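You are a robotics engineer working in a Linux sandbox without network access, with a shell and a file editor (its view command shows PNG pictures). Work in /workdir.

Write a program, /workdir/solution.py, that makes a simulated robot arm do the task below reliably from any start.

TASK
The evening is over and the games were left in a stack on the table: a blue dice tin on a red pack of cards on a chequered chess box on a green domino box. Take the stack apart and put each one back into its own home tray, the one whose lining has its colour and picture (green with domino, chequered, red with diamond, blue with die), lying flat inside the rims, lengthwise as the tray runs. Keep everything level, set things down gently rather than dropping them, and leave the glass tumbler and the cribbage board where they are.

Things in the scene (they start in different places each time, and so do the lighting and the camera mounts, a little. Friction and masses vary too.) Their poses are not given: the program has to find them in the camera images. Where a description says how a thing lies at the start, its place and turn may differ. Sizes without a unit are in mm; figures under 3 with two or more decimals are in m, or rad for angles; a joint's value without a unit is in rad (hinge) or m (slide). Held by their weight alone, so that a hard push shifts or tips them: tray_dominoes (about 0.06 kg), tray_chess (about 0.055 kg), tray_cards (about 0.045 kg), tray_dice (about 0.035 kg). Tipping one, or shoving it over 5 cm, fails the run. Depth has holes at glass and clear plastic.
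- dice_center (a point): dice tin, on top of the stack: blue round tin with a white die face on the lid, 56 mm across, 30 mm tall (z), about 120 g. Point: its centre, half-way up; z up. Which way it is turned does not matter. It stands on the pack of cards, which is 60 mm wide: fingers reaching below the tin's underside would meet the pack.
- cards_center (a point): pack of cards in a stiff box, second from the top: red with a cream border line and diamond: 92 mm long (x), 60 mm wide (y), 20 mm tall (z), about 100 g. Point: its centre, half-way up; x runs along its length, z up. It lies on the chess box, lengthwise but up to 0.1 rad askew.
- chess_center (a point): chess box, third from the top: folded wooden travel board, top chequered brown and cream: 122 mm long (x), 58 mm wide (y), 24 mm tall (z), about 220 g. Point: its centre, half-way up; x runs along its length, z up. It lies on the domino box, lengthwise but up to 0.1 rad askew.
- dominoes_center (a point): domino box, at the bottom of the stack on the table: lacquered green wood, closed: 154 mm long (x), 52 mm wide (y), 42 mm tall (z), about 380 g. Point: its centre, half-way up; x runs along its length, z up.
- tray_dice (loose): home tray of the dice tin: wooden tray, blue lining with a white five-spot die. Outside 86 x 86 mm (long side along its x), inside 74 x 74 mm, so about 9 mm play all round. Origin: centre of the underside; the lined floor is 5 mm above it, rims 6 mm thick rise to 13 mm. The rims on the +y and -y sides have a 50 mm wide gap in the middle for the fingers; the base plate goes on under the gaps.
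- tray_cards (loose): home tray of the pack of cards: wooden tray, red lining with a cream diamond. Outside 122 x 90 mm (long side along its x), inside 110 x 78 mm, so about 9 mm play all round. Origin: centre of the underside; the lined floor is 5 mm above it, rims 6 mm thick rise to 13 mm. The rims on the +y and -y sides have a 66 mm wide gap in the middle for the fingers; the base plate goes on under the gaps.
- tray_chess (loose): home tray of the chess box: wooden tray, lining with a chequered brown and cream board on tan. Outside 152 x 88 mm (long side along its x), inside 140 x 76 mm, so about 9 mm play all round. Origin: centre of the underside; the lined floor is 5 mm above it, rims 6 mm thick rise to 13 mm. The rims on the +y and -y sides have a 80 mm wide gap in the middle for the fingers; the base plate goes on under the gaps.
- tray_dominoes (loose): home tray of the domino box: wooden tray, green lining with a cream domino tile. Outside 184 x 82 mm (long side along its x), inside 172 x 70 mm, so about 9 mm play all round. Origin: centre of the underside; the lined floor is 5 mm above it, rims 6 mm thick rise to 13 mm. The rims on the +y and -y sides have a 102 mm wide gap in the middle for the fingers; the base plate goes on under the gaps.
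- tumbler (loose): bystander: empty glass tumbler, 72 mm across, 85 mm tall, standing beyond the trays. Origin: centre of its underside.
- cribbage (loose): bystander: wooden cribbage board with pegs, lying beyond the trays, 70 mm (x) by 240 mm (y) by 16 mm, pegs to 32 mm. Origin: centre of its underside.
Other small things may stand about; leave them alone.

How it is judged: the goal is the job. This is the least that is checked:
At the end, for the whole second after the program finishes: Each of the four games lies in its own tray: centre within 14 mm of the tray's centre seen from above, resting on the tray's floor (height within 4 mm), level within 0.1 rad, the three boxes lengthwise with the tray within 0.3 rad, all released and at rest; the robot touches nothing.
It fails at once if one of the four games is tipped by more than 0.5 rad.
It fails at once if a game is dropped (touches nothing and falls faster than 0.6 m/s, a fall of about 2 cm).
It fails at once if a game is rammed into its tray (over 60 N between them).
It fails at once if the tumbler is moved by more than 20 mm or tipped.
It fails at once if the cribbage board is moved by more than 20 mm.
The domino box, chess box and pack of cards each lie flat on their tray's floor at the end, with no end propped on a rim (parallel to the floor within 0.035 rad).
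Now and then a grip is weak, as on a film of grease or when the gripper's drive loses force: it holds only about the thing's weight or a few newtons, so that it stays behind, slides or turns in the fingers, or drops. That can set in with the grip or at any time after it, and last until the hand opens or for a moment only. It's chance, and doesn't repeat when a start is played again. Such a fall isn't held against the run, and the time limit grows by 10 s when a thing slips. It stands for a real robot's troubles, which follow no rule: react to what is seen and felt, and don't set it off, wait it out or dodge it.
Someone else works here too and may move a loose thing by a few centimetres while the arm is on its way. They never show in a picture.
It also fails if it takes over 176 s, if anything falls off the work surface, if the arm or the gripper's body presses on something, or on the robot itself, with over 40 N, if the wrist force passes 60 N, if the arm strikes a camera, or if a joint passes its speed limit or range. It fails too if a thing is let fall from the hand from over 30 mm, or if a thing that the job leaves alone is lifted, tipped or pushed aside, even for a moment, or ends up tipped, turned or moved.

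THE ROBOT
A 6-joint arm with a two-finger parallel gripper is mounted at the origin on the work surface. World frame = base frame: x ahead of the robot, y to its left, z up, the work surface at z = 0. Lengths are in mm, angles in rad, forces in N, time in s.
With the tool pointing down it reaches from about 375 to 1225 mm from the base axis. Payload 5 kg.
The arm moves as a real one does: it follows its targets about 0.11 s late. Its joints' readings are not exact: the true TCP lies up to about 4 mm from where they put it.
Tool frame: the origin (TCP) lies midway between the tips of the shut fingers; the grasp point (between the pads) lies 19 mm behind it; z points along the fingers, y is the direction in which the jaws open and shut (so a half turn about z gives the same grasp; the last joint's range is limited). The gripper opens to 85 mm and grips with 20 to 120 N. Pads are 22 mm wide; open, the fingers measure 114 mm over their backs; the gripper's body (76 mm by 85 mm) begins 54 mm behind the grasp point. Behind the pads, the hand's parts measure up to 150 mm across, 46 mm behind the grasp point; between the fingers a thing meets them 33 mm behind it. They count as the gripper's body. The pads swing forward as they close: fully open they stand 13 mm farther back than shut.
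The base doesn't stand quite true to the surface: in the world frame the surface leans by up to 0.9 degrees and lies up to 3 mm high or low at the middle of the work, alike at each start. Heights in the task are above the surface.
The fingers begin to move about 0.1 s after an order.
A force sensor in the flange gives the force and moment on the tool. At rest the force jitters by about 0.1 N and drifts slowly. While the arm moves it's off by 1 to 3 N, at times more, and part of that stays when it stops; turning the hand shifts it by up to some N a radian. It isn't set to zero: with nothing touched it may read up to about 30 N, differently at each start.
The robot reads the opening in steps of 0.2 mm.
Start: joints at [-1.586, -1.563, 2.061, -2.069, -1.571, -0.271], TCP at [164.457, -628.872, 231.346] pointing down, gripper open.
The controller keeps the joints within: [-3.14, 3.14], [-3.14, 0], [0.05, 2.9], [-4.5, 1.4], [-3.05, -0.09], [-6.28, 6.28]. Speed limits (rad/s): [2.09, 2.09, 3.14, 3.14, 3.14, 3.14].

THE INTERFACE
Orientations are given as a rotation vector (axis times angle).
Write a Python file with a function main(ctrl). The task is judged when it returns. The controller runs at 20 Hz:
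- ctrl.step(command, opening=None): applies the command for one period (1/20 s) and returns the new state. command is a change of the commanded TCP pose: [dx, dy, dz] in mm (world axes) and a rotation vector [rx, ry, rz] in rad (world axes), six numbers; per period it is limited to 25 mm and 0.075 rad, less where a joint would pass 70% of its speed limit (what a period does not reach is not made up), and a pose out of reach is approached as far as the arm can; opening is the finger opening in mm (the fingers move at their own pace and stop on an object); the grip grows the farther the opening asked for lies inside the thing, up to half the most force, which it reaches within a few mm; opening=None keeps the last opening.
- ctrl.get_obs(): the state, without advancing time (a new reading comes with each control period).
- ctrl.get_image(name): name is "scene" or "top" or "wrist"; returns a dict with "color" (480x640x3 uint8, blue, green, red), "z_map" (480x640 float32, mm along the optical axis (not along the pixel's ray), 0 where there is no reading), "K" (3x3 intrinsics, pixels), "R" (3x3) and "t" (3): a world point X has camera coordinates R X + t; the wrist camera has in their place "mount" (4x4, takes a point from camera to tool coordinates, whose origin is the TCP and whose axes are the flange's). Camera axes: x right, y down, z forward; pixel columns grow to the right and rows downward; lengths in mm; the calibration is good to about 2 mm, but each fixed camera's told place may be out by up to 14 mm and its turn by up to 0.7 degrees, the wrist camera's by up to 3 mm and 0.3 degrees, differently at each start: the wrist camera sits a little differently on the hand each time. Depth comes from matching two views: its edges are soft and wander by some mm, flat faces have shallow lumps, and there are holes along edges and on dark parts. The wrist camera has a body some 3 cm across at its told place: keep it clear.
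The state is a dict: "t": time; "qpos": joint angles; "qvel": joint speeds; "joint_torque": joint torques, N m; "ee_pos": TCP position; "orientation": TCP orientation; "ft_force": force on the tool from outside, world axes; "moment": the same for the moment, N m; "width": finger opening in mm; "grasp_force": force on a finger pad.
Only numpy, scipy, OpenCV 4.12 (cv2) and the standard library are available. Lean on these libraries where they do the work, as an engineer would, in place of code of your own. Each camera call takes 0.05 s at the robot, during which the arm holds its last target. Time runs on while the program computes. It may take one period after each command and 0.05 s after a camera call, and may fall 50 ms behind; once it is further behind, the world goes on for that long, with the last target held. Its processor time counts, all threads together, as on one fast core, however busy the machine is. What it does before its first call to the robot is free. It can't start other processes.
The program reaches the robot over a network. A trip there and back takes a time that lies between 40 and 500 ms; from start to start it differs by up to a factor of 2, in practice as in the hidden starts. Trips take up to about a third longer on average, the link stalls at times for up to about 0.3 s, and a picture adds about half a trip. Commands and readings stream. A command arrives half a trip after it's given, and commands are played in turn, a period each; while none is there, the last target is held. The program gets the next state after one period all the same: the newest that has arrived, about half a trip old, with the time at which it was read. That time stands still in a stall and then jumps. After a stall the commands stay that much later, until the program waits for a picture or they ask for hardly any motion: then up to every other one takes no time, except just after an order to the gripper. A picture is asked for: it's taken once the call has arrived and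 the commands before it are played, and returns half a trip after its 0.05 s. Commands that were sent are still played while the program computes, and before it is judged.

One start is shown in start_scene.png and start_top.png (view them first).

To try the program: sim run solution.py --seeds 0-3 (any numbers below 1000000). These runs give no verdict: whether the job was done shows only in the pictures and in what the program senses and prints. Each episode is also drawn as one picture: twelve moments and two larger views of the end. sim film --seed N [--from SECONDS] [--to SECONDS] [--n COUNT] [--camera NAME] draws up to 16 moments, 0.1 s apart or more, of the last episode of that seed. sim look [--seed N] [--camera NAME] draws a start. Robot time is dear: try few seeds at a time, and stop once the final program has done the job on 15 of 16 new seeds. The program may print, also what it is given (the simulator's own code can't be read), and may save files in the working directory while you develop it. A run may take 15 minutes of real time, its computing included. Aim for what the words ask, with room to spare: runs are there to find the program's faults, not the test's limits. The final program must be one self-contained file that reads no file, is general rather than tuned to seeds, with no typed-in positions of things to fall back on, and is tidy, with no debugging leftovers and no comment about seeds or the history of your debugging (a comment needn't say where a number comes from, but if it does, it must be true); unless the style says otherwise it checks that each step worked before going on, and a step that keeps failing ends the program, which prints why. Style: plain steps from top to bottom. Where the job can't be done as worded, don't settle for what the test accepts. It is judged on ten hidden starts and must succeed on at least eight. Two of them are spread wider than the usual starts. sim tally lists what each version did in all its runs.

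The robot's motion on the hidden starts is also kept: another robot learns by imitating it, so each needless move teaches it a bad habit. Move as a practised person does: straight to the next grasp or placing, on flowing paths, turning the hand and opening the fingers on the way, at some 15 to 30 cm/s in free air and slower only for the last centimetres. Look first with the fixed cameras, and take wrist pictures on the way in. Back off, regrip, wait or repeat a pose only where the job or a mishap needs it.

View /workdir/start_scene.png

View /workdir/start_top.png

```bash
cd /workdir; ls -la; sim --help; sim run --help; sim film --help; sim look --help; nproc; python3 -V
```

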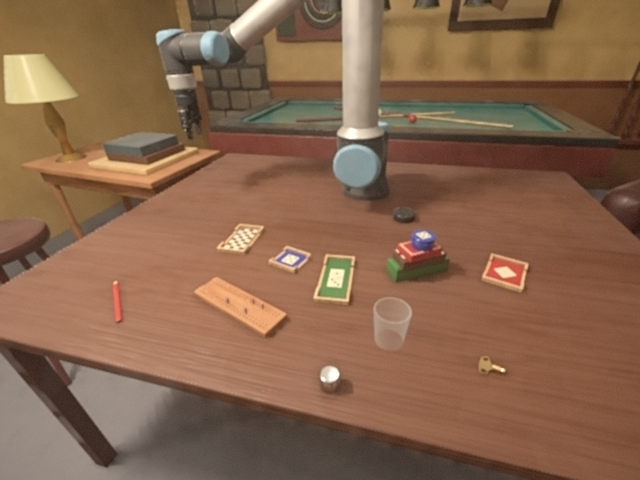

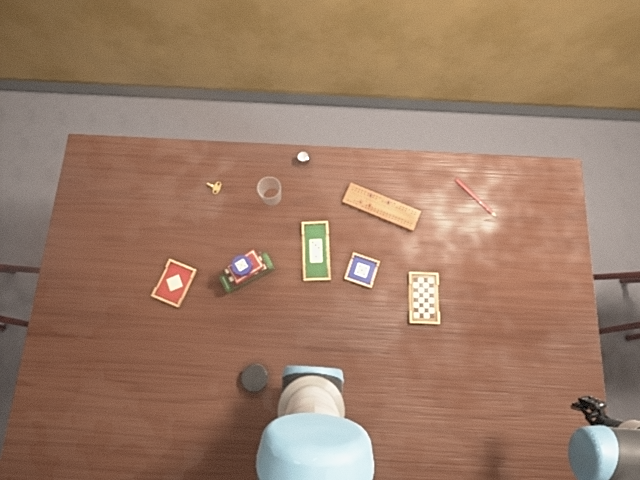

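```text
total 804
drwxr-xr-x  3 agent agent   4096 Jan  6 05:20 .
drwxr-xr-x 23 root  root    4096 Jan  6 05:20 ..
drwxr-xr-x  2 agent agent   4096 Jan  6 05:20 pics
-rw-r--r--  1 agent agent 387052 Jan  1  1970 start_scene.png
-rw-r--r--  1 agent agent 420932 Jan  1  1970 start_top.png
usage: sim [-h] {run,look,film,tally} ...

positional arguments:
  {run,look,film,tally}

options:
  -h, --help            show this help message and exit
usage: sim run [-h] [--seeds SEEDS] [--film] program

positional arguments:
  program

options:
  -h, --help     show this help message and exit
  --seeds SEEDS
  --film
usage: sim film [-h] [--seed SEED] [--from START] [--to STOP] [--n N]
                [--camera CAMERA]

options:
  -h, --help       show this help message and exit
  --seed SEED
  --from START
  --to STOP
  --n N
  --camera CAMERA
usage: sim look [-h] [--seed SEED] [--camera CAMERA]

options:
  -h, --help       show this help message and exit
  --seed SEED
  --camera CAMERA
4
Python 3.13.15
```

```bash
cd /workdir; for s in 1 2 3 4 5 6; do sim look --seed $s --camera top; done; sim look --seed 1 --camera wrist; ls pics
mkdir -p d; cat > grab.py <<'E'
import numpy as np, pickle, time
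def main(ctrl):
    o=ctrl.get_obs(); print(o)
    D={'obs':o}
    for n in ['top','scene','wrist']:
        D[n]=ctrl.get_image(n); print(n, ctrl.get_obs()['t'], {k:v for k,v in D[n].items() if k not in('color','z_map')})
    pickle.dump(D,open('d/s_%d.pkl'%int(time.time()*1000),'wb'))
E
sim run grab.py --seeds 0-1; ls d
```

```text
picture: /workdir/pics/look_1.png
picture: /workdir/pics/look_2.png
picture: /workdir/pics/look_3.png
picture: /workdir/pics/look_4.png
picture: /workdir/pics/look_5.png
picture: /workdir/pics/look_6.png
picture: /workdir/pics/look_7.png
look_1.png
look_2.png
look_3.png
look_4.png
look_5.png
look_6.png
look_7.png
seed 0: ran (1.82 s)
  peaks (forces smoothed over 0.04 s; joint_speed as a share of its limit): {'wrist_N': 0.03, 'joint_speed': 0.0}
  printed:
    {'t': 0.0, 'qpos': array([-1.58600182, -1.56330088,  2.06120367, -2.06879927, -1.57079932,
           -0.27100508]), 'qvel': array([ 0.00168885, -0.00123027, -0.0037775 , -0.0013797 , -0.0042274 ,
           -0.00019817]), 'joint_torque': array([ 4.77164283e-01, -4.30227392e+01, -4.10994718e+01, -4.10647458e+00,
            2.89714564e-03,  9.11855436e-03]), 'ee_pos': array([ 164.45624281, -628.86960171,  231.34433151]), 'orientation': array([ 2.48657967e+00, -1.91989863e+00,  9.04813312e-05]), 'ft_force': array([  6.55478923,  12.33183172, -20.63881891]), 'moment': array([ 0.4225928 , -0.0231587 ,  0.12098265]), 'grasp_force': 0.0, 'width': 85.47}
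    top 0.1333 {'K': array([[414.39107361,   0.        , 320.33161173],
           [  0.        , 414.39107361, 240.47070134],
           [  0.        ,   0.        ,   1.        ]]), 'R': array([[-0.02876687, -0.99954285,  0.00930415],
           [-0.97381867,  0.02592429, -0.22584315],
           [ 0.2254987 , -0.01555736, -0.97411925]]), 't': array([ -12.16279292,  614.47215888, 1148.51357411])}
    scene 0.2667 {'K': array([[318.49075719,   0.        , 322.20513784],
           [  0.        , 318.49075719, 245.98032611],
           [  0.        ,   0.        ,   1.        ]]), 'R': array([[-0.24491096,  0.96954435,  0.00153999],
           [ 0.53745976,  0.13708622, -0.83207234],
           [-0.80694215, -0.20295595, -0.55466499]]), 't': array([ 158.06970137, -242.74620481, 1322.60132674])}
    wrist 0.475 {'K': array([[467.19574623,   0.        , 324.7273005 ],
           [  0.        , 467.19574623, 233.42874835],
           [  0.        ,   0.        ,   1.        ]]), 'mount': array([[-9.05119218e-04, -9.57534471e-01, -2.88317389e-01,
             7.37238305e+01],
           [ 9.99999543e-01, -9.55013013e-04,  3.23916502e-05,
             8.55266820e+00],
           [-3.06362980e-04, -2.88317228e-01,  9.57534899e-01,
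            -1.43678238e+02],
           [ 0.00000000e+00,  0.00000000e+00,  0.00000000e+00,
             1.00000000e+00]])}
seed 1: ran (1.84 s)
  peaks (forces smoothed over 0.04 s; joint_speed as a share of its limit): {'wrist_N': 0.03, 'joint_speed': 0.0}
  printed:
    {'t': 0.0, 'qpos': array([-1.5859994 , -1.56329866,  2.0612003 , -2.06880168, -1.57079863,
           -0.27099868]), 'qvel': array([-9.04677418e-04,  5.97986962e-04, -3.22434924e-03,  2.51171283e-05,
            2.98958553e-03,  3.07427087e-03]), 'joint_torque': array([ 4.82085724e-01, -4.30524991e+01, -4.10882393e+01, -4.10310423e+00,
            2.79757158e-02,  2.11747399e-02]), 'ee_pos': array([ 164.45792049, -628.87191371,  231.34532911]), 'orientation': array([ 2.48657392e+00, -1.91990209e+00,  9.46939779e-05]), 'ft_force': array([  1.76279407, -11.94628676,  -5.32712473]), 'moment': array([ 0.03271778, -0.0080328 ,  0.03768557]), 'grasp_force': 0.0, 'width': 85.47}
    top 0.1333 {'K': array([[414.39107361,   0.        , 320.33161173],
           [  0.        , 414.39107361, 240.47070134],
           [  0.        ,   0.        ,   1.        ]]), 'R': array([[-0.03747085, -0.99929605, -0.0018259 ],
           [-0.97191734,  0.03686889, -0.23241636],
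           [ 0.23232007, -0.00693421, -0.97261467]]), 't': array([  17.20811337,  597.77537058, 1165.87402541])}
    scene 0.3167 {'K': array([[318.49075719,   0.        , 322.20513784],
           [  0.        , 318.49075719, 245.98032611],
           [  0.        ,   0.        ,   1.        ]]), 'R': array([[-0.20424004,  0.9789189 , -0.00194688],
           [ 0.52080536,  0.10697557, -0.84694628],
           [-0.82888345, -0.17399429, -0.53167491]]), 't': array([ 130.91959286, -248.33473741, 1311.37122757])}
    wrist 0.5 {'K': array([[467.19574623,   0.        , 324.7273005 ],
           [  0.        , 467.19574623, 233.42874835],
           [  0.        ,   0.        ,   1.        ]]), 'mount': array([[-9.05119218e-04, -9.57534471e-01, -2.88317389e-01,
             7.37235594e+01],
           [ 9.99999543e-01, -9.55013013e-04,  3.23916502e-05,
             8.55596053e+00],
           [-3.06362980e-04, -2.88317228e-01,  9.57534899e-01,
            -1.43679812e+02],
           [ 0.00000000e+00,  0.00000000e+00,  0.00000000e+00,
             1.00000000e+00]])}
2 run
s_1799212907205.pkl
s_1799212907984.pkl
```

```bash
cd /workdir; python3 -c "
import cv2,numpy as np
I=[cv2.imread(f'pics/look_{i}.png') for i in range(1,8)]
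print([i.shape for i in I])
cv2.imwrite('m.png',np.vstack([np.hstack(I[0:2]),np.hstack(I[2:4]),np.hstack(I[4:6])]))
"
```

View /workdir/m.png

View /workdir/pics/look_7.png

```text
[(480, 640, 3), (480, 640, 3), (480, 640, 3), (480, 640, 3), (480, 640, 3), (480, 640, 3), (480, 640, 3)]
```

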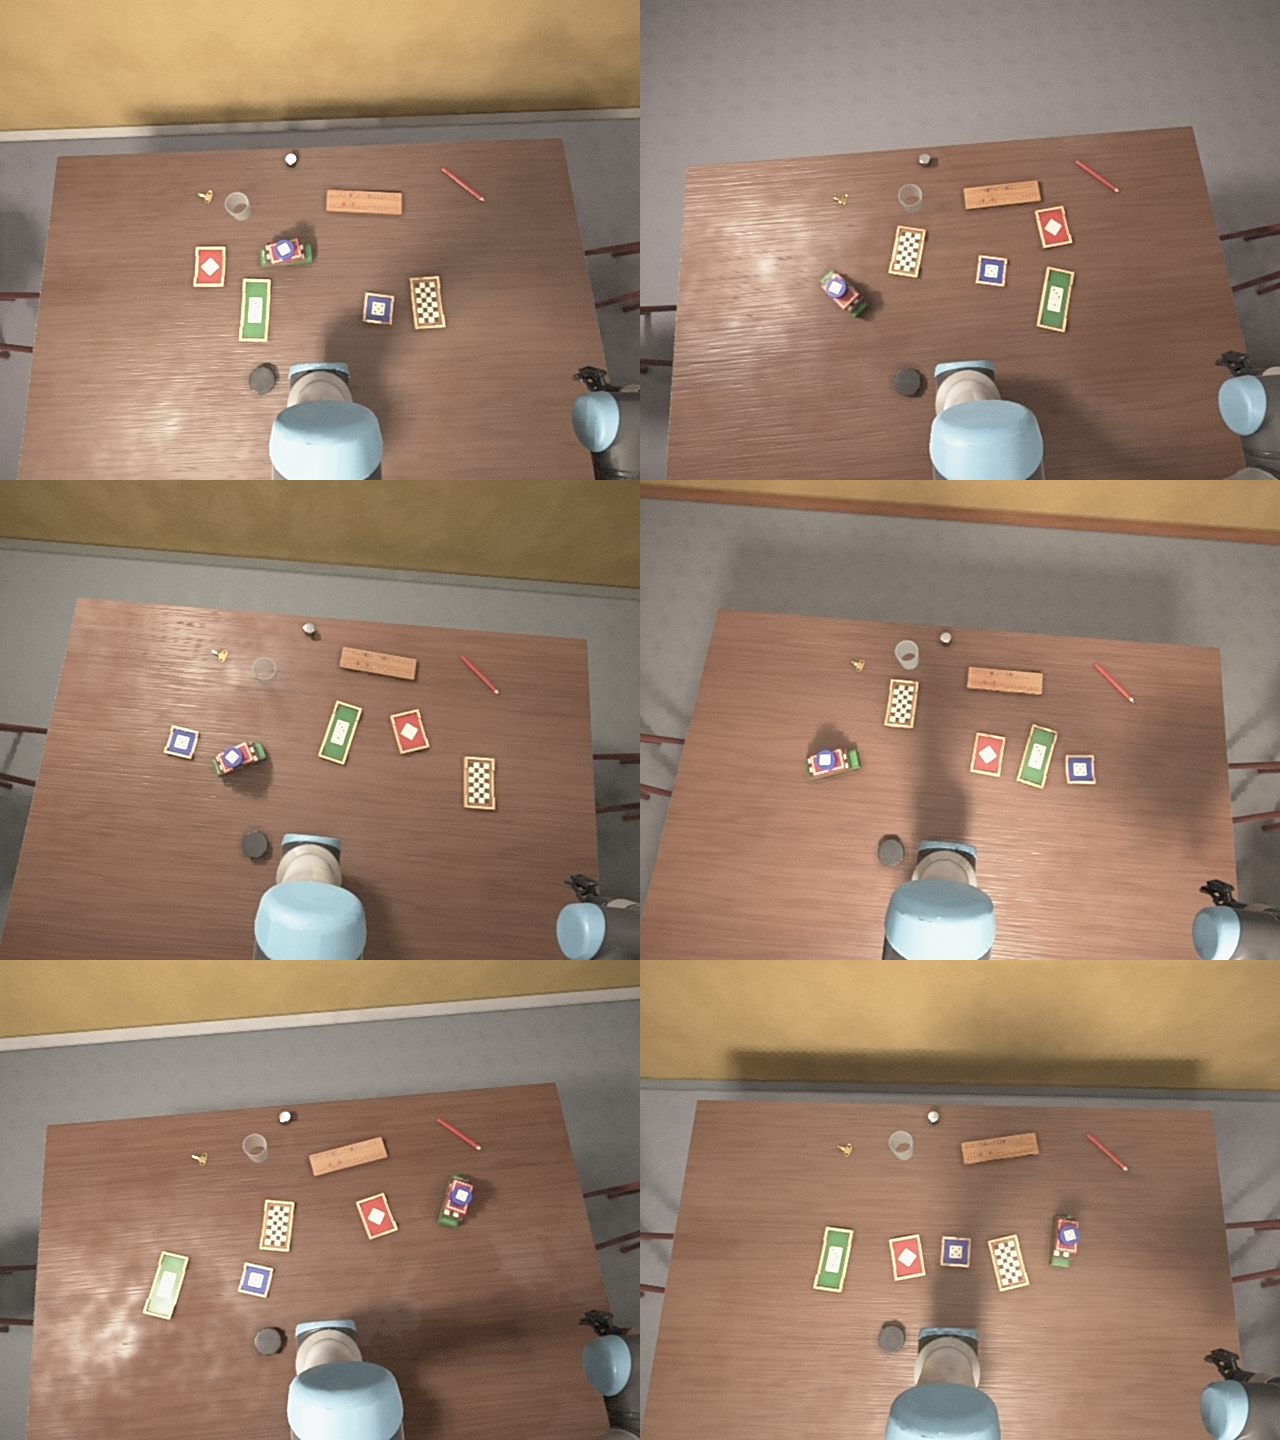

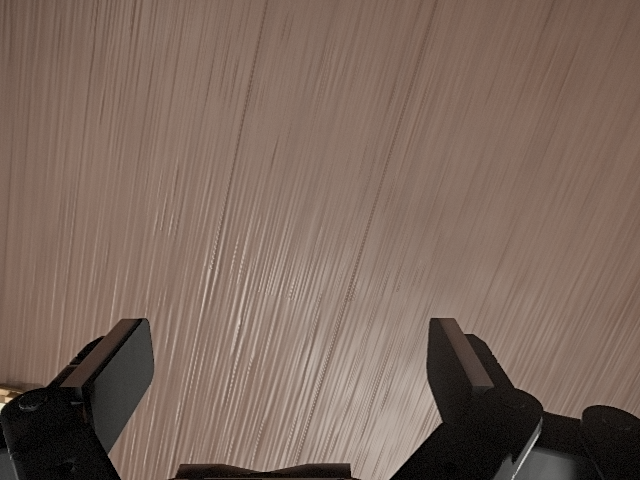

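```bash
cd /workdir; cat > v.py <<'E'
import pickle,glob,numpy as np,cv2
def cloud(im):
    K=im['K'];v,u=np.mgrid[:480,:640];z=im['z_map']
    P=np.stack([(u-K[0,2])/K[0,0]*z,(v-K[1,2])/K[1,1]*z,z],-1)
    return (P-im['t'])@im['R']
rows=[]
for f in sorted(glob.glob('d/s_*')):
    D=pickle.load(open(f,'rb'))
    r=[]
    for n in['top','scene']:
        im=D[n];P=cloud(im);print(-im['R'].T@im['t'])
        m=(im['z_map']>0)&(P[...,0]>250)&(P[...,0]<950)&(abs(P[...,1])<600)&(abs(P[...,2])<25)
        for i in range(4):
            A=np.c_[P[m][:,:2],np.ones(m.sum())];c=np.linalg.lstsq(A,P[m][:,2],rcond=None)[0]
            h=P[...,2]-P[...,0]*c[0]-P[...,1]*c[1]-c[2];s=h[m].std();m&=abs(h)<2.5*s
        print(n,c,s)
        v=cv2.applyColorMap(np.clip((h+10)*6,0,255).astype('u1'),cv2.COLORMAP_TURBO);v[im['z_map']==0]=0
        r.append(cv2.resize(v[140:400,120:520],None,fx=2,fy=2,interpolation=0))
    rows.append(np.hstack(r))
cv2.imwrite('m.png',np.vstack(rows))
E
python3 v.py
```

View /workdir/m.png

```text
[ 310.7771171     3.24110017 1272.91037968]
top [-6.65906763e-03 -2.32410992e-03 -7.05206834e+00] 3.6462688413503583
[1243.04699889  126.57718556  487.1518785 ]
scene [-1.72651475e-03 -7.71079360e-03 -4.18073711e+00] 1.6762253400322573
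[ 339.04625854  -10.21915245 1257.6766679 ]
top [-4.29784837e-03 -9.90199080e-03  9.08463144e+00] 3.4790247554269356
[1236.44207178  148.45138817  531.37482855]
scene [-1.16529372e-02 -3.66998983e-03  2.10416010e+01] 1.7651704565792692
```

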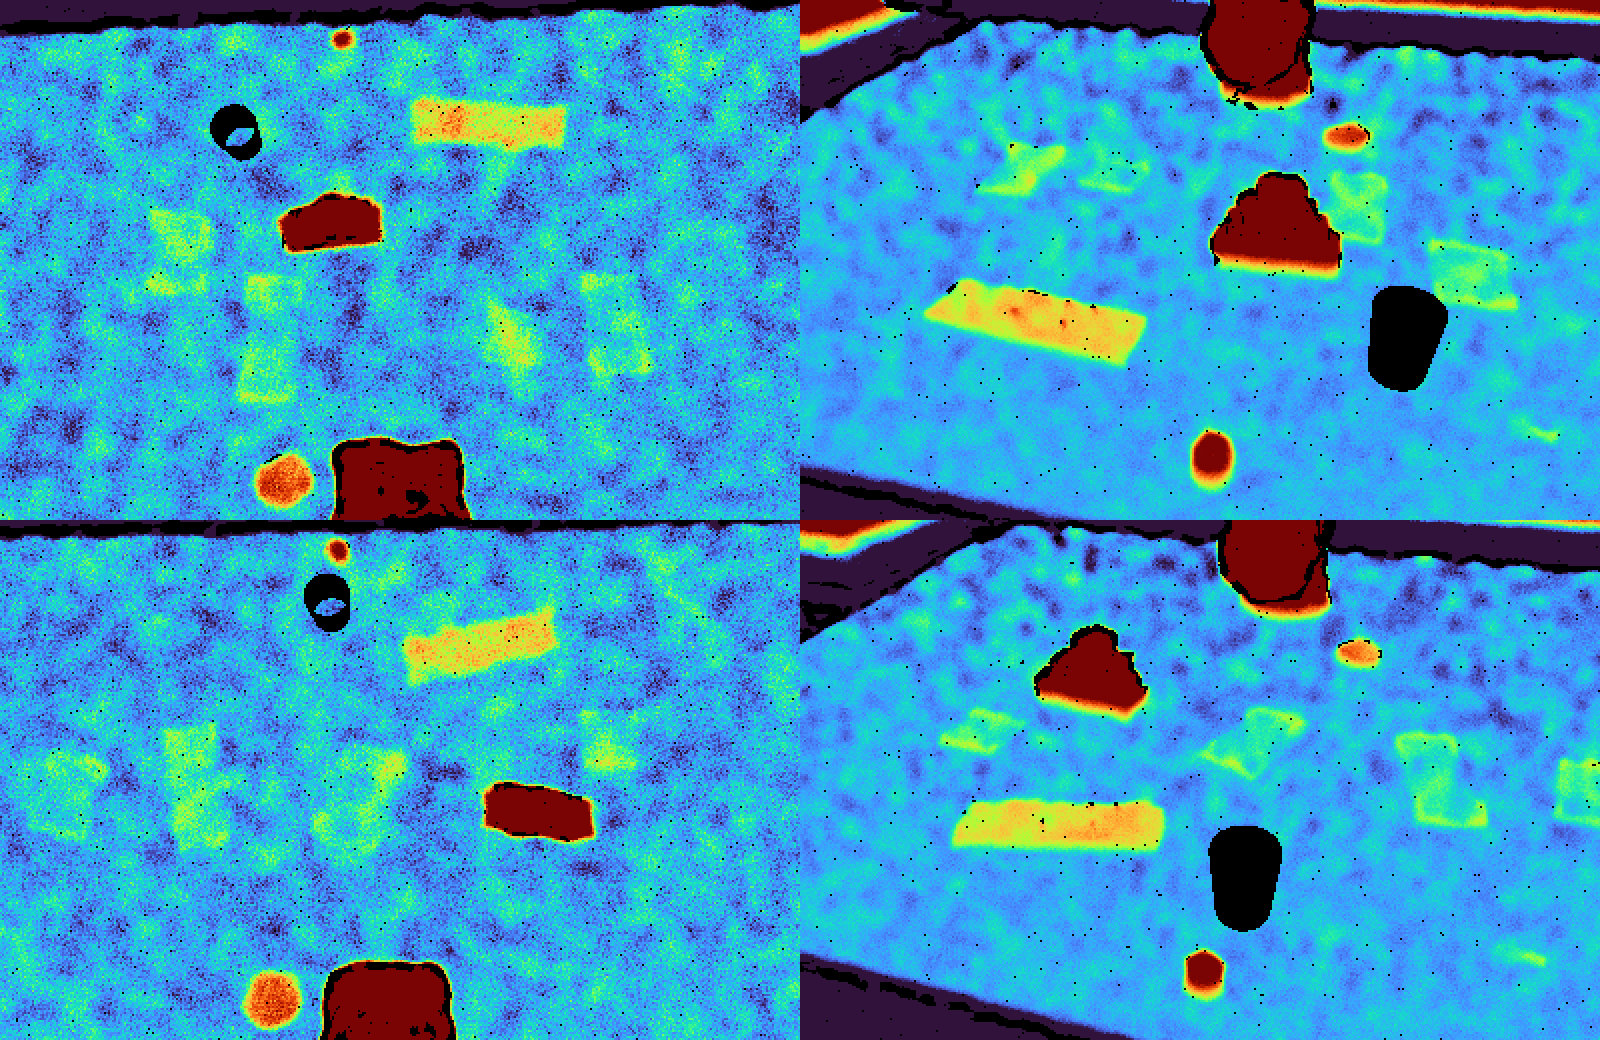

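```bash
cd /workdir; cat > grab.py <<'E'
import numpy as np, pickle, time
def main(ctrl):
    D={'obs':ctrl.get_obs()}
    for n in ['top','scene']:
        D[n]=ctrl.get_image(n)
    name='d/s_%d.pkl'%int(abs(D['top']['t'][0])*1e4)
    print(name, ctrl.get_obs()['t'])
    pickle.dump(D,open(name,'wb'))
E
rm d/*; sim run grab.py --seeds 0-19 | grep d/s_ | tee seeds.txt
python3 - <<'E'
import os,pickle,cv2,numpy as np
for i,l in enumerate(open('seeds.txt')): os.rename(l.split()[0],'d/start%02d.pkl'%i)
T=[]
for i in range(20):
    im=pickle.load(open('d/start%02d.pkl'%i,'rb'))['top']
    r,c=np.mgrid[:260,:480]; X=np.stack([1000-r*3.,720-c*3.,0*r],-1)
    p=(X@im['R'].T+im['t'])@im['K'].T; p=(p[...,:2]/p[...,2:]).astype('f4')
    T.append(cv2.remap(im['color'],p,None,1))
cv2.imwrite('m.png',np.vstack([np.hstack(T[i:i+4]) for i in range(0,20,4)]))
E
```

View /workdir/m.png

```text
    d/s_121627.pkl 0.2667
    d/s_172081.pkl 0.3167
    d/s_299696.pkl 0.2833
    d/s_601859.pkl 0.3583
    d/s_496815.pkl 0.275
    d/s_331185.pkl 0.2917
    d/s_467287.pkl 0.2833
    d/s_658594.pkl 0.3333
    d/s_103609.pkl 0.2917
    d/s_104421.pkl 0.25
    d/s_421302.pkl 0.2667
    d/s_385777.pkl 0.4083
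    d/s_255924.pkl 0.2667
    d/s_47464.pkl 0.2833
    d/s_132904.pkl 0.4
    d/s_212988.pkl 0.3167
    d/s_673918.pkl 0.3667
    d/s_84019.pkl 0.425
    d/s_680791.pkl 0.4417
    d/s_73939.pkl 0.4
```

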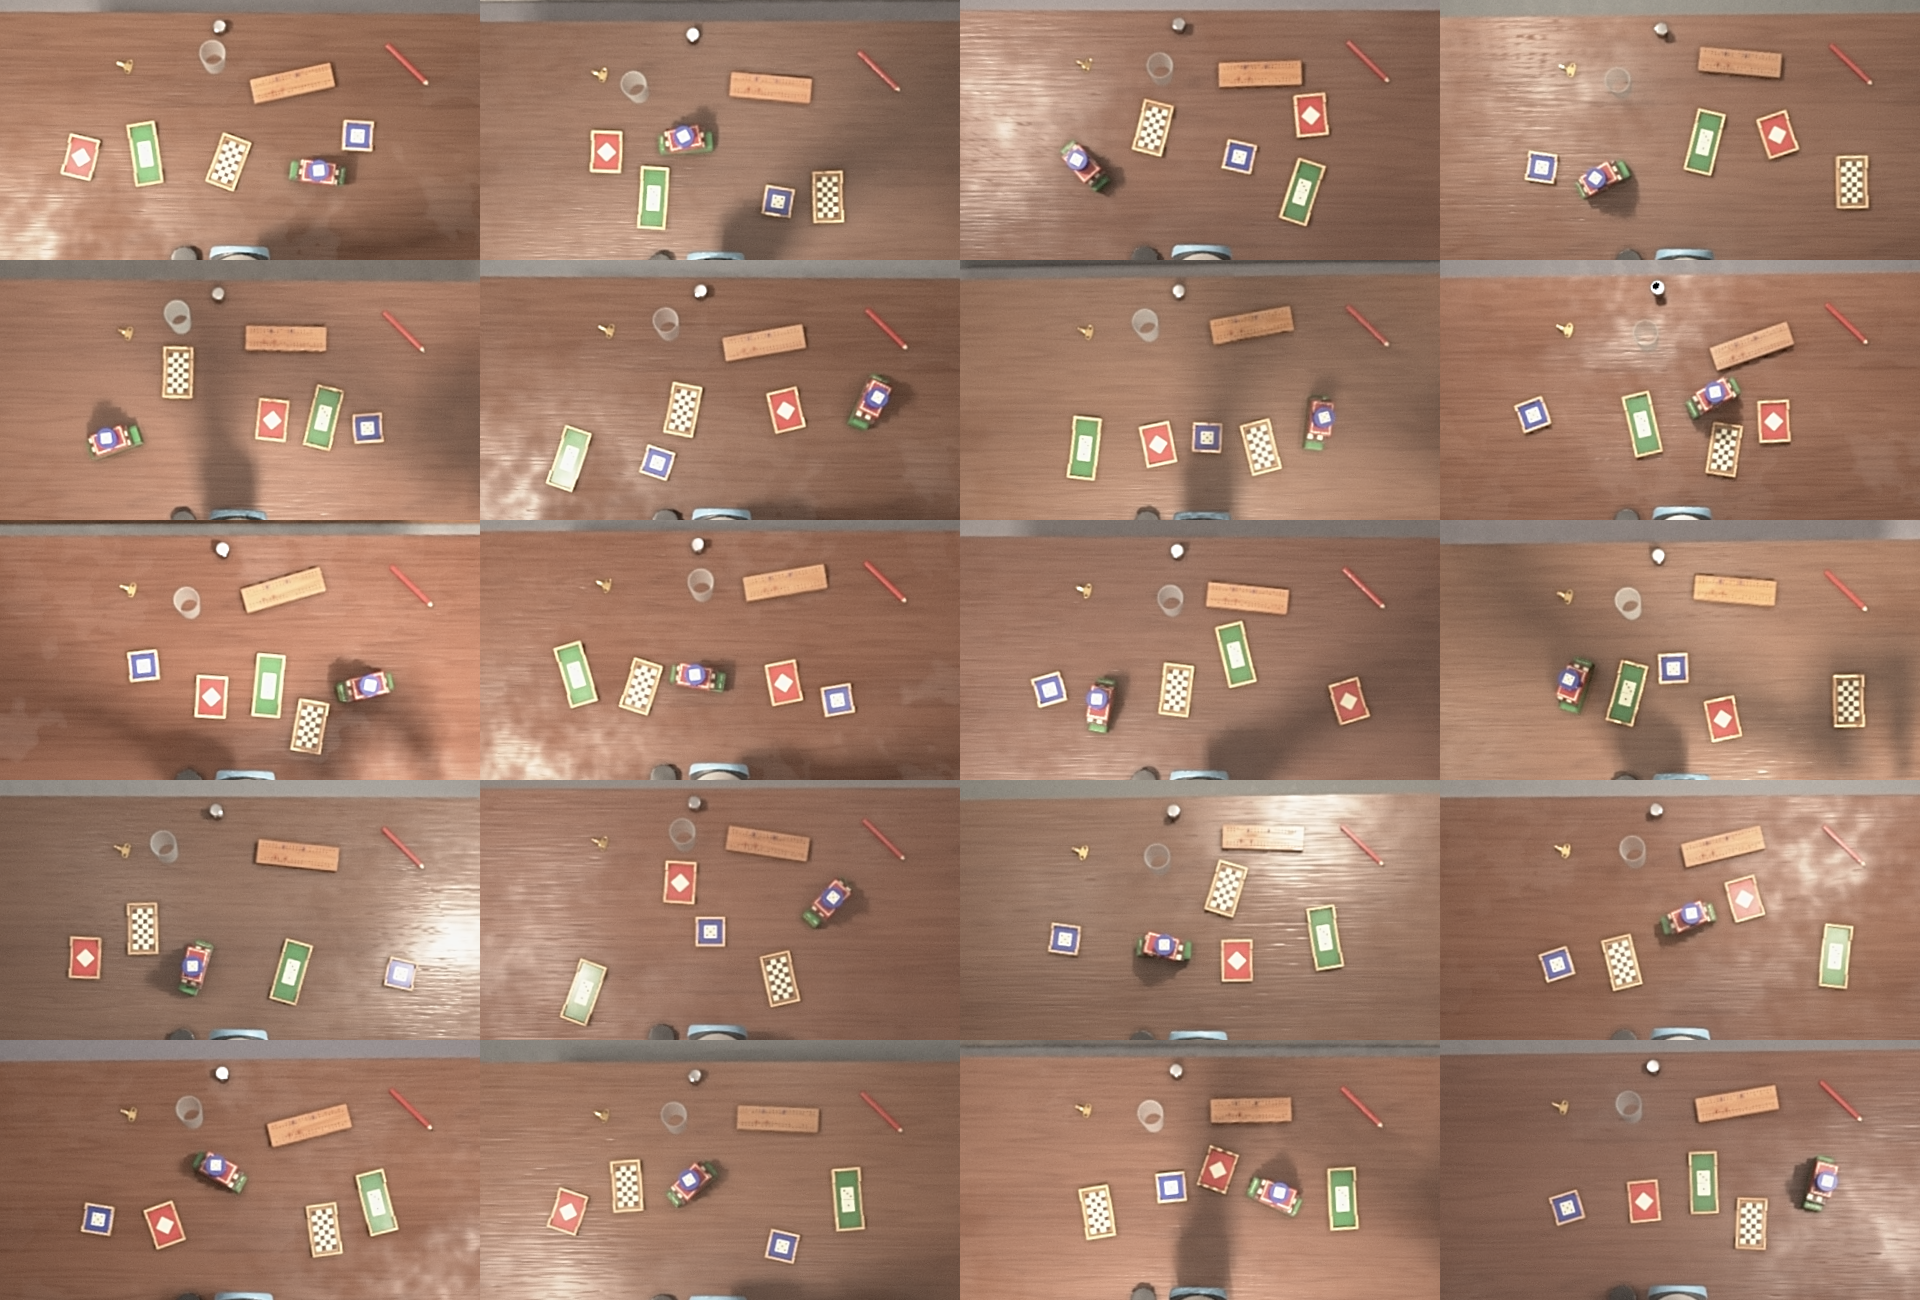

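```bash
cd /workdir; cat > survey.py <<'E'
import numpy as np, pickle, time
from scipy.spatial.transform import Rotation as Rot
def main(ctrl):
    o=ctrl.get_obs(); R=Rot.from_rotvec(o['orientation']).as_matrix()
    cur=np.r_[o['ee_pos'],np.arctan2(R[1,0],R[0,0])]
    L=[];P=[]
    def step(p,op=None):
        d=p-cur; cur[:]=p
        o=ctrl.step([*d[:3],0,0,d[3]],op); L.append((cur.copy(),o)); return o
    def go(p,v=250):
        p=np.array(p,float);a=cur.copy();n=int(max(np.linalg.norm((p-a)[:3])/v,abs(p[3]-a[3])/1.)*30)+6
        for i in range(1,n+1): step(a+(p-a)*(1-np.cos(np.pi*i/n))/2)
    def wait(n,op=None):
        for i in range(n): step(cur.copy(),op)
    def pic(tag,cams=('wrist',)):
        for c in cams:
            a=ctrl.get_obs(); im=ctrl.get_image(c); b=ctrl.get_obs(); P.append(dict(tag=tag,cam=c,im=im,before=a,obs=b,cmd=cur.copy(),i=len(L)))
            print(tag,c,a['t'],b['t'],np.round(b['ee_pos'],2),np.round(cur,2))
    pic('start',('top','scene'))
    go([575,100,240,0]);pic('mv');wait(6);pic('stack0')
    go([575,100,185,1.6]);wait(6);pic('stack1',('wrist','top','scene'))
    for tag,p in dict(cards=[545,340,110,0],dom=[405,200,110,0],dice=[395,-175,110,0],chess=[410,-320,110,0]).items():
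        if tag=='cards': go([545,340,185,0])
        if tag=='dice': go([380,50,140,0])
        go(p);wait(6);pic(tag)
    go([550,-250,220,0]);wait(6);pic('rest')
    for k in range(2):
        for i in range(10): step(cur+[0,0,-6,0])
        pic('down')
    wait(8);pic('rest')
    for w in (70,56,40,85): wait(14,w);pic('w%d'%w)
    pickle.dump((L,P),open('d/survey.pkl','wb'))
E
sim run survey.py --seeds 1
```

```text
seed 1: ran (29.58 s, 0.07 s of it while the program computed)
  peaks (forces smoothed over 0.04 s; joint_speed as a share of its limit): {'wrist_N': 1.36, 'joint_speed': 0.37}
  printed:
    start top 0.0 0.1333 [ 164.46 -628.87  231.35] [ 164.46 -628.87  231.35   -1.32]
    start scene 0.1333 0.3167 [ 164.46 -628.87  231.34] [ 164.46 -628.87  231.35   -1.32]
    mv wrist 5.6083 5.8083 [574.89  99.81 239.99] [575. 100. 240.   0.]
    stack0 wrist 6.1167 6.3 [575. 100. 240.] [575. 100. 240.   0.]
    stack1 wrist 9.3 9.4833 [575. 100. 185.] [575.  100.  185.    1.6]
    stack1 top 9.4833 9.675 [575. 100. 185.] [575.  100.  185.    1.6]
    stack1 scene 9.675 9.85 [575. 100. 185.] [575.  100.  185.    1.6]
    cards wrist 13.5917 13.7917 [545.   340.   109.99] [545. 340. 110.   0.]
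    dom wrist 15.5333 15.7333 [405.   200.   110.01] [405. 200. 110.   0.]
    dice wrist 18.8833 19.0833 [ 395. -175.  110.] [ 395. -175.  110.    0.]
    chess wrist 20.525 20.7333 [ 410. -320.  110.] [ 410. -320.  110.    0.]
    rest wrist 22.4333 22.625 [ 550.   -249.99  220.  ] [ 550. -250.  220.    0.]
    down wrist 23.125 23.3167 [ 549.81 -249.86  162.59] [ 550. -250.  160.    0.]
    down wrist 23.8167 24.0083 [ 549.78 -249.84  102.59] [ 550. -250.  100.    0.]
    rest wrist 24.4 24.5917 [ 550. -250.  100.] [ 550. -250.  100.    0.]
    w70 wrist 25.2917 25.4833 [ 550. -250.  100.] [ 550. -250.  100.    0.]
    w56 wrist 26.1833 26.375 [ 550. -250.  100.] [ 550. -250.  100.    0.]
    w40 wrist 27.075 27.2917 [ 550. -250.  100.] [ 550. -250.  100.    0.]
    w85 wrist 27.9833 28.175 [ 550. -250.  100.] [ 550. -250.  100.    0.]
seed 1 drawn, picture: /workdir/pics/film_23_1.png
1 run
```

```bash
cd /workdir; cat > v.py <<'E'
import pickle,numpy as np,cv2
from scipy.spatial.transform import Rotation as Rot
L,P=pickle.load(open('d/survey.pkl','rb'))
T=[]
for p in P:
    if p['cam']!='wrist':continue
    im=p['im'];o=p['obs'];K=im['K'];v,u=np.mgrid[:480,:640];z=im['z_map']
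    X=np.stack([(u-K[0,2])/K[0,0]*z,(v-K[1,2])/K[1,1]*z,z],-1)
    X=(X@im['mount'][:3,:3].T+im['mount'][:3,3])@Rot.from_rotvec(o['orientation']).as_matrix().T+o['ee_pos']
    m=(z>0)&(abs(X[...,2])<12)
    for i in range(6):
        A=np.c_[X[m][:,:2]-o['ee_pos'][:2],np.ones(m.sum())];c=np.linalg.lstsq(A,X[m][:,2],rcond=None)[0]
        h=X[...,2]-(X[...,:2]-o['ee_pos'][:2])@c[:2]-c[2];s=h[m].std();m&=abs(h)<2.2*s
    print(p['tag'],np.round(o['ee_pos']),np.round(c,4),round(s,2),o['width'],z[z>0].min())
    if p['tag'] in('stack0','stack1','cards','dom','dice','chess'):
        v=cv2.applyColorMap(np.clip((h+5)*(2 if 'stack' in p['tag'] else 10),0,255).astype('u1'),cv2.COLORMAP_TURBO);v[z==0]=0
        T.append(np.vstack([im['color'],v]))
cv2.imwrite('m.png',np.hstack(T[:3]));cv2.imwrite('m2.png',np.hstack(T[3:]))
i=[p['i'] for p in P if p['tag']=='down'][0]
for c,o in L[i-11:i+16]: print(o['t'],c[2],o['ee_pos'][2].round(2),o['ft_force'].round(1))
i=[p['i'] for p in P if p['tag']=='w40'][0]
for c,o in L[i-14:i+14]: print(o['t'],o['width'],end='; ')
E
python3 v.py
```

View /workdir/m.png

View /workdir/m2.png

```text
mv [575. 100. 240.] [-6.000e-04 -1.390e-02  5.809e+00] 0.74 85.47 70.88062
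stack0 [575. 100. 240.] [-6.0000e-04 -1.3900e-02  5.7937e+00] 0.74 85.47 70.88424
stack1 [575. 100. 185.] [ 3.0000e-04 -1.6600e-02  5.4486e+00] 0.67 85.47 70.62385
cards [545. 340. 110.] [ 3.0000e-04 -1.2900e-02  2.3385e+00] 0.63 85.47 71.173065
dom [405. 200. 110.] [-3.0000e-04 -1.3500e-02  3.9542e+00] 0.65 85.47 71.060234
dice [ 395. -175.  110.] [-3.0000e-03 -1.4800e-02  8.5123e+00] 0.59 85.47 71.211784
chess [ 410. -320.  110.] [-3.60000e-03 -1.27000e-02  1.01642e+01] 0.54 85.47 70.7943
rest [ 550. -250.  220.] [-2.5000e-03 -1.3500e-02  9.8203e+00] 0.68 85.47 70.88763
down [ 550. -250.  163.] [-0.0033 -0.0142 -0.2572] 0.66 85.47 70.670876
down [ 550. -250.  103.] [-0.0031 -0.0143 -0.5146] 0.6 85.47 70.6272
rest [ 550. -250.  100.] [-2.2000e-03 -1.4200e-02  9.2893e+00] 0.56 85.47 70.989006
w70 [ 550. -250.  100.] [-2.2000e-03 -1.4300e-02  9.2768e+00] 0.56 69.93 70.98324
w56 [ 550. -250.  100.] [-2.1000e-03 -1.4200e-02  9.2797e+00] 0.57 55.944 71.17252
w40 [ 550. -250.  100.] [-2.0000e-03 -1.4300e-02  9.2713e+00] 0.57 39.96 71.03583
w85 [ 550. -250.  100.] [-2.2000e-03 -1.4300e-02  9.2826e+00] 0.57 85.02600000000001 70.95843
22.4333 220.0 219.99 [ 2.9 -7.3 -5.3]
22.675 214.0 220.0 [ 2.9 -7.2 -5.1]
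22.725 208.0 220.0 [ 3.  -7.2 -5.3]
22.775 202.0 219.5 [ 3.4 -7.2 -3. ]
22.825 196.0 216.73 [ 3.6 -7.4 -3.5]
22.875 190.0 212.18 [ 3.2 -6.7 -4.1]
22.925 184.0 206.97 [ 3.4 -6.6 -4.2]
22.975 178.0 201.23 [ 3.4 -7.5 -4.3]
23.025 172.0 195.3 [ 3.3 -7.  -5.1]
23.075 166.0 189.38 [ 3.1 -6.5 -5.1]
23.125 160.0 183.41 [ 2.8 -7.5 -6.3]
23.3667 154.0 160.75 [ 2.9 -7.6 -5.6]
23.4167 148.0 160.16 [ 3.4 -7.2 -5.2]
23.4667 142.0 159.49 [ 3.4 -7.2 -3.1]
23.5167 136.0 156.89 [ 3.7 -7.4 -4.4]
23.5667 130.0 152.54 [ 2.4 -7.  -4.4]
23.6167 124.0 147.15 [ 3.3 -7.7 -4.5]
23.6583 118.0 142.34 [ 2.6 -7.6 -4.9]
23.7167 112.0 135.41 [ 2.3 -7.9 -5.1]
23.7667 106.0 129.42 [ 3.4 -7.4 -4.9]
23.8167 100.0 123.41 [ 3.7 -8.4 -4.6]
24.0583 100.0 100.78 [ 2.9 -7.4 -6.4]
24.1 100.0 100.22 [ 2.6 -7.9 -5.4]
24.1583 100.0 100.0 [ 2.7 -7.5 -4.9]
24.2083 100.0 99.97 [ 2.8 -7.4 -4.9]
24.2583 100.0 99.98 [ 2.9 -7.3 -4.9]
24.3083 100.0 99.99 [ 2.8 -7.3 -4.9]
26.4167 55.944; 26.475 55.944; 26.525 55.944; 26.575 54.612; 26.6167 48.84; 26.675 40.848; 26.725 39.96; 26.775 39.96; 26.8 39.96; 26.8 39.96; 26.8 39.96; 26.975 39.96; 27.025 39.96; 27.075 39.96; 27.3417 39.96; 27.3833 39.96; 27.4333 39.96; 27.4917 40.626000000000005; 27.5417 47.064; 27.5917 54.39; 27.6417 61.716; 27.6917 68.82000000000001; 27.7417 75.70200000000001; 27.7917 82.14; 27.8333 84.804; 27.8917 85.02600000000001; 27.9417 85.02600000000001; 27.9833 85.02600000000001;
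```

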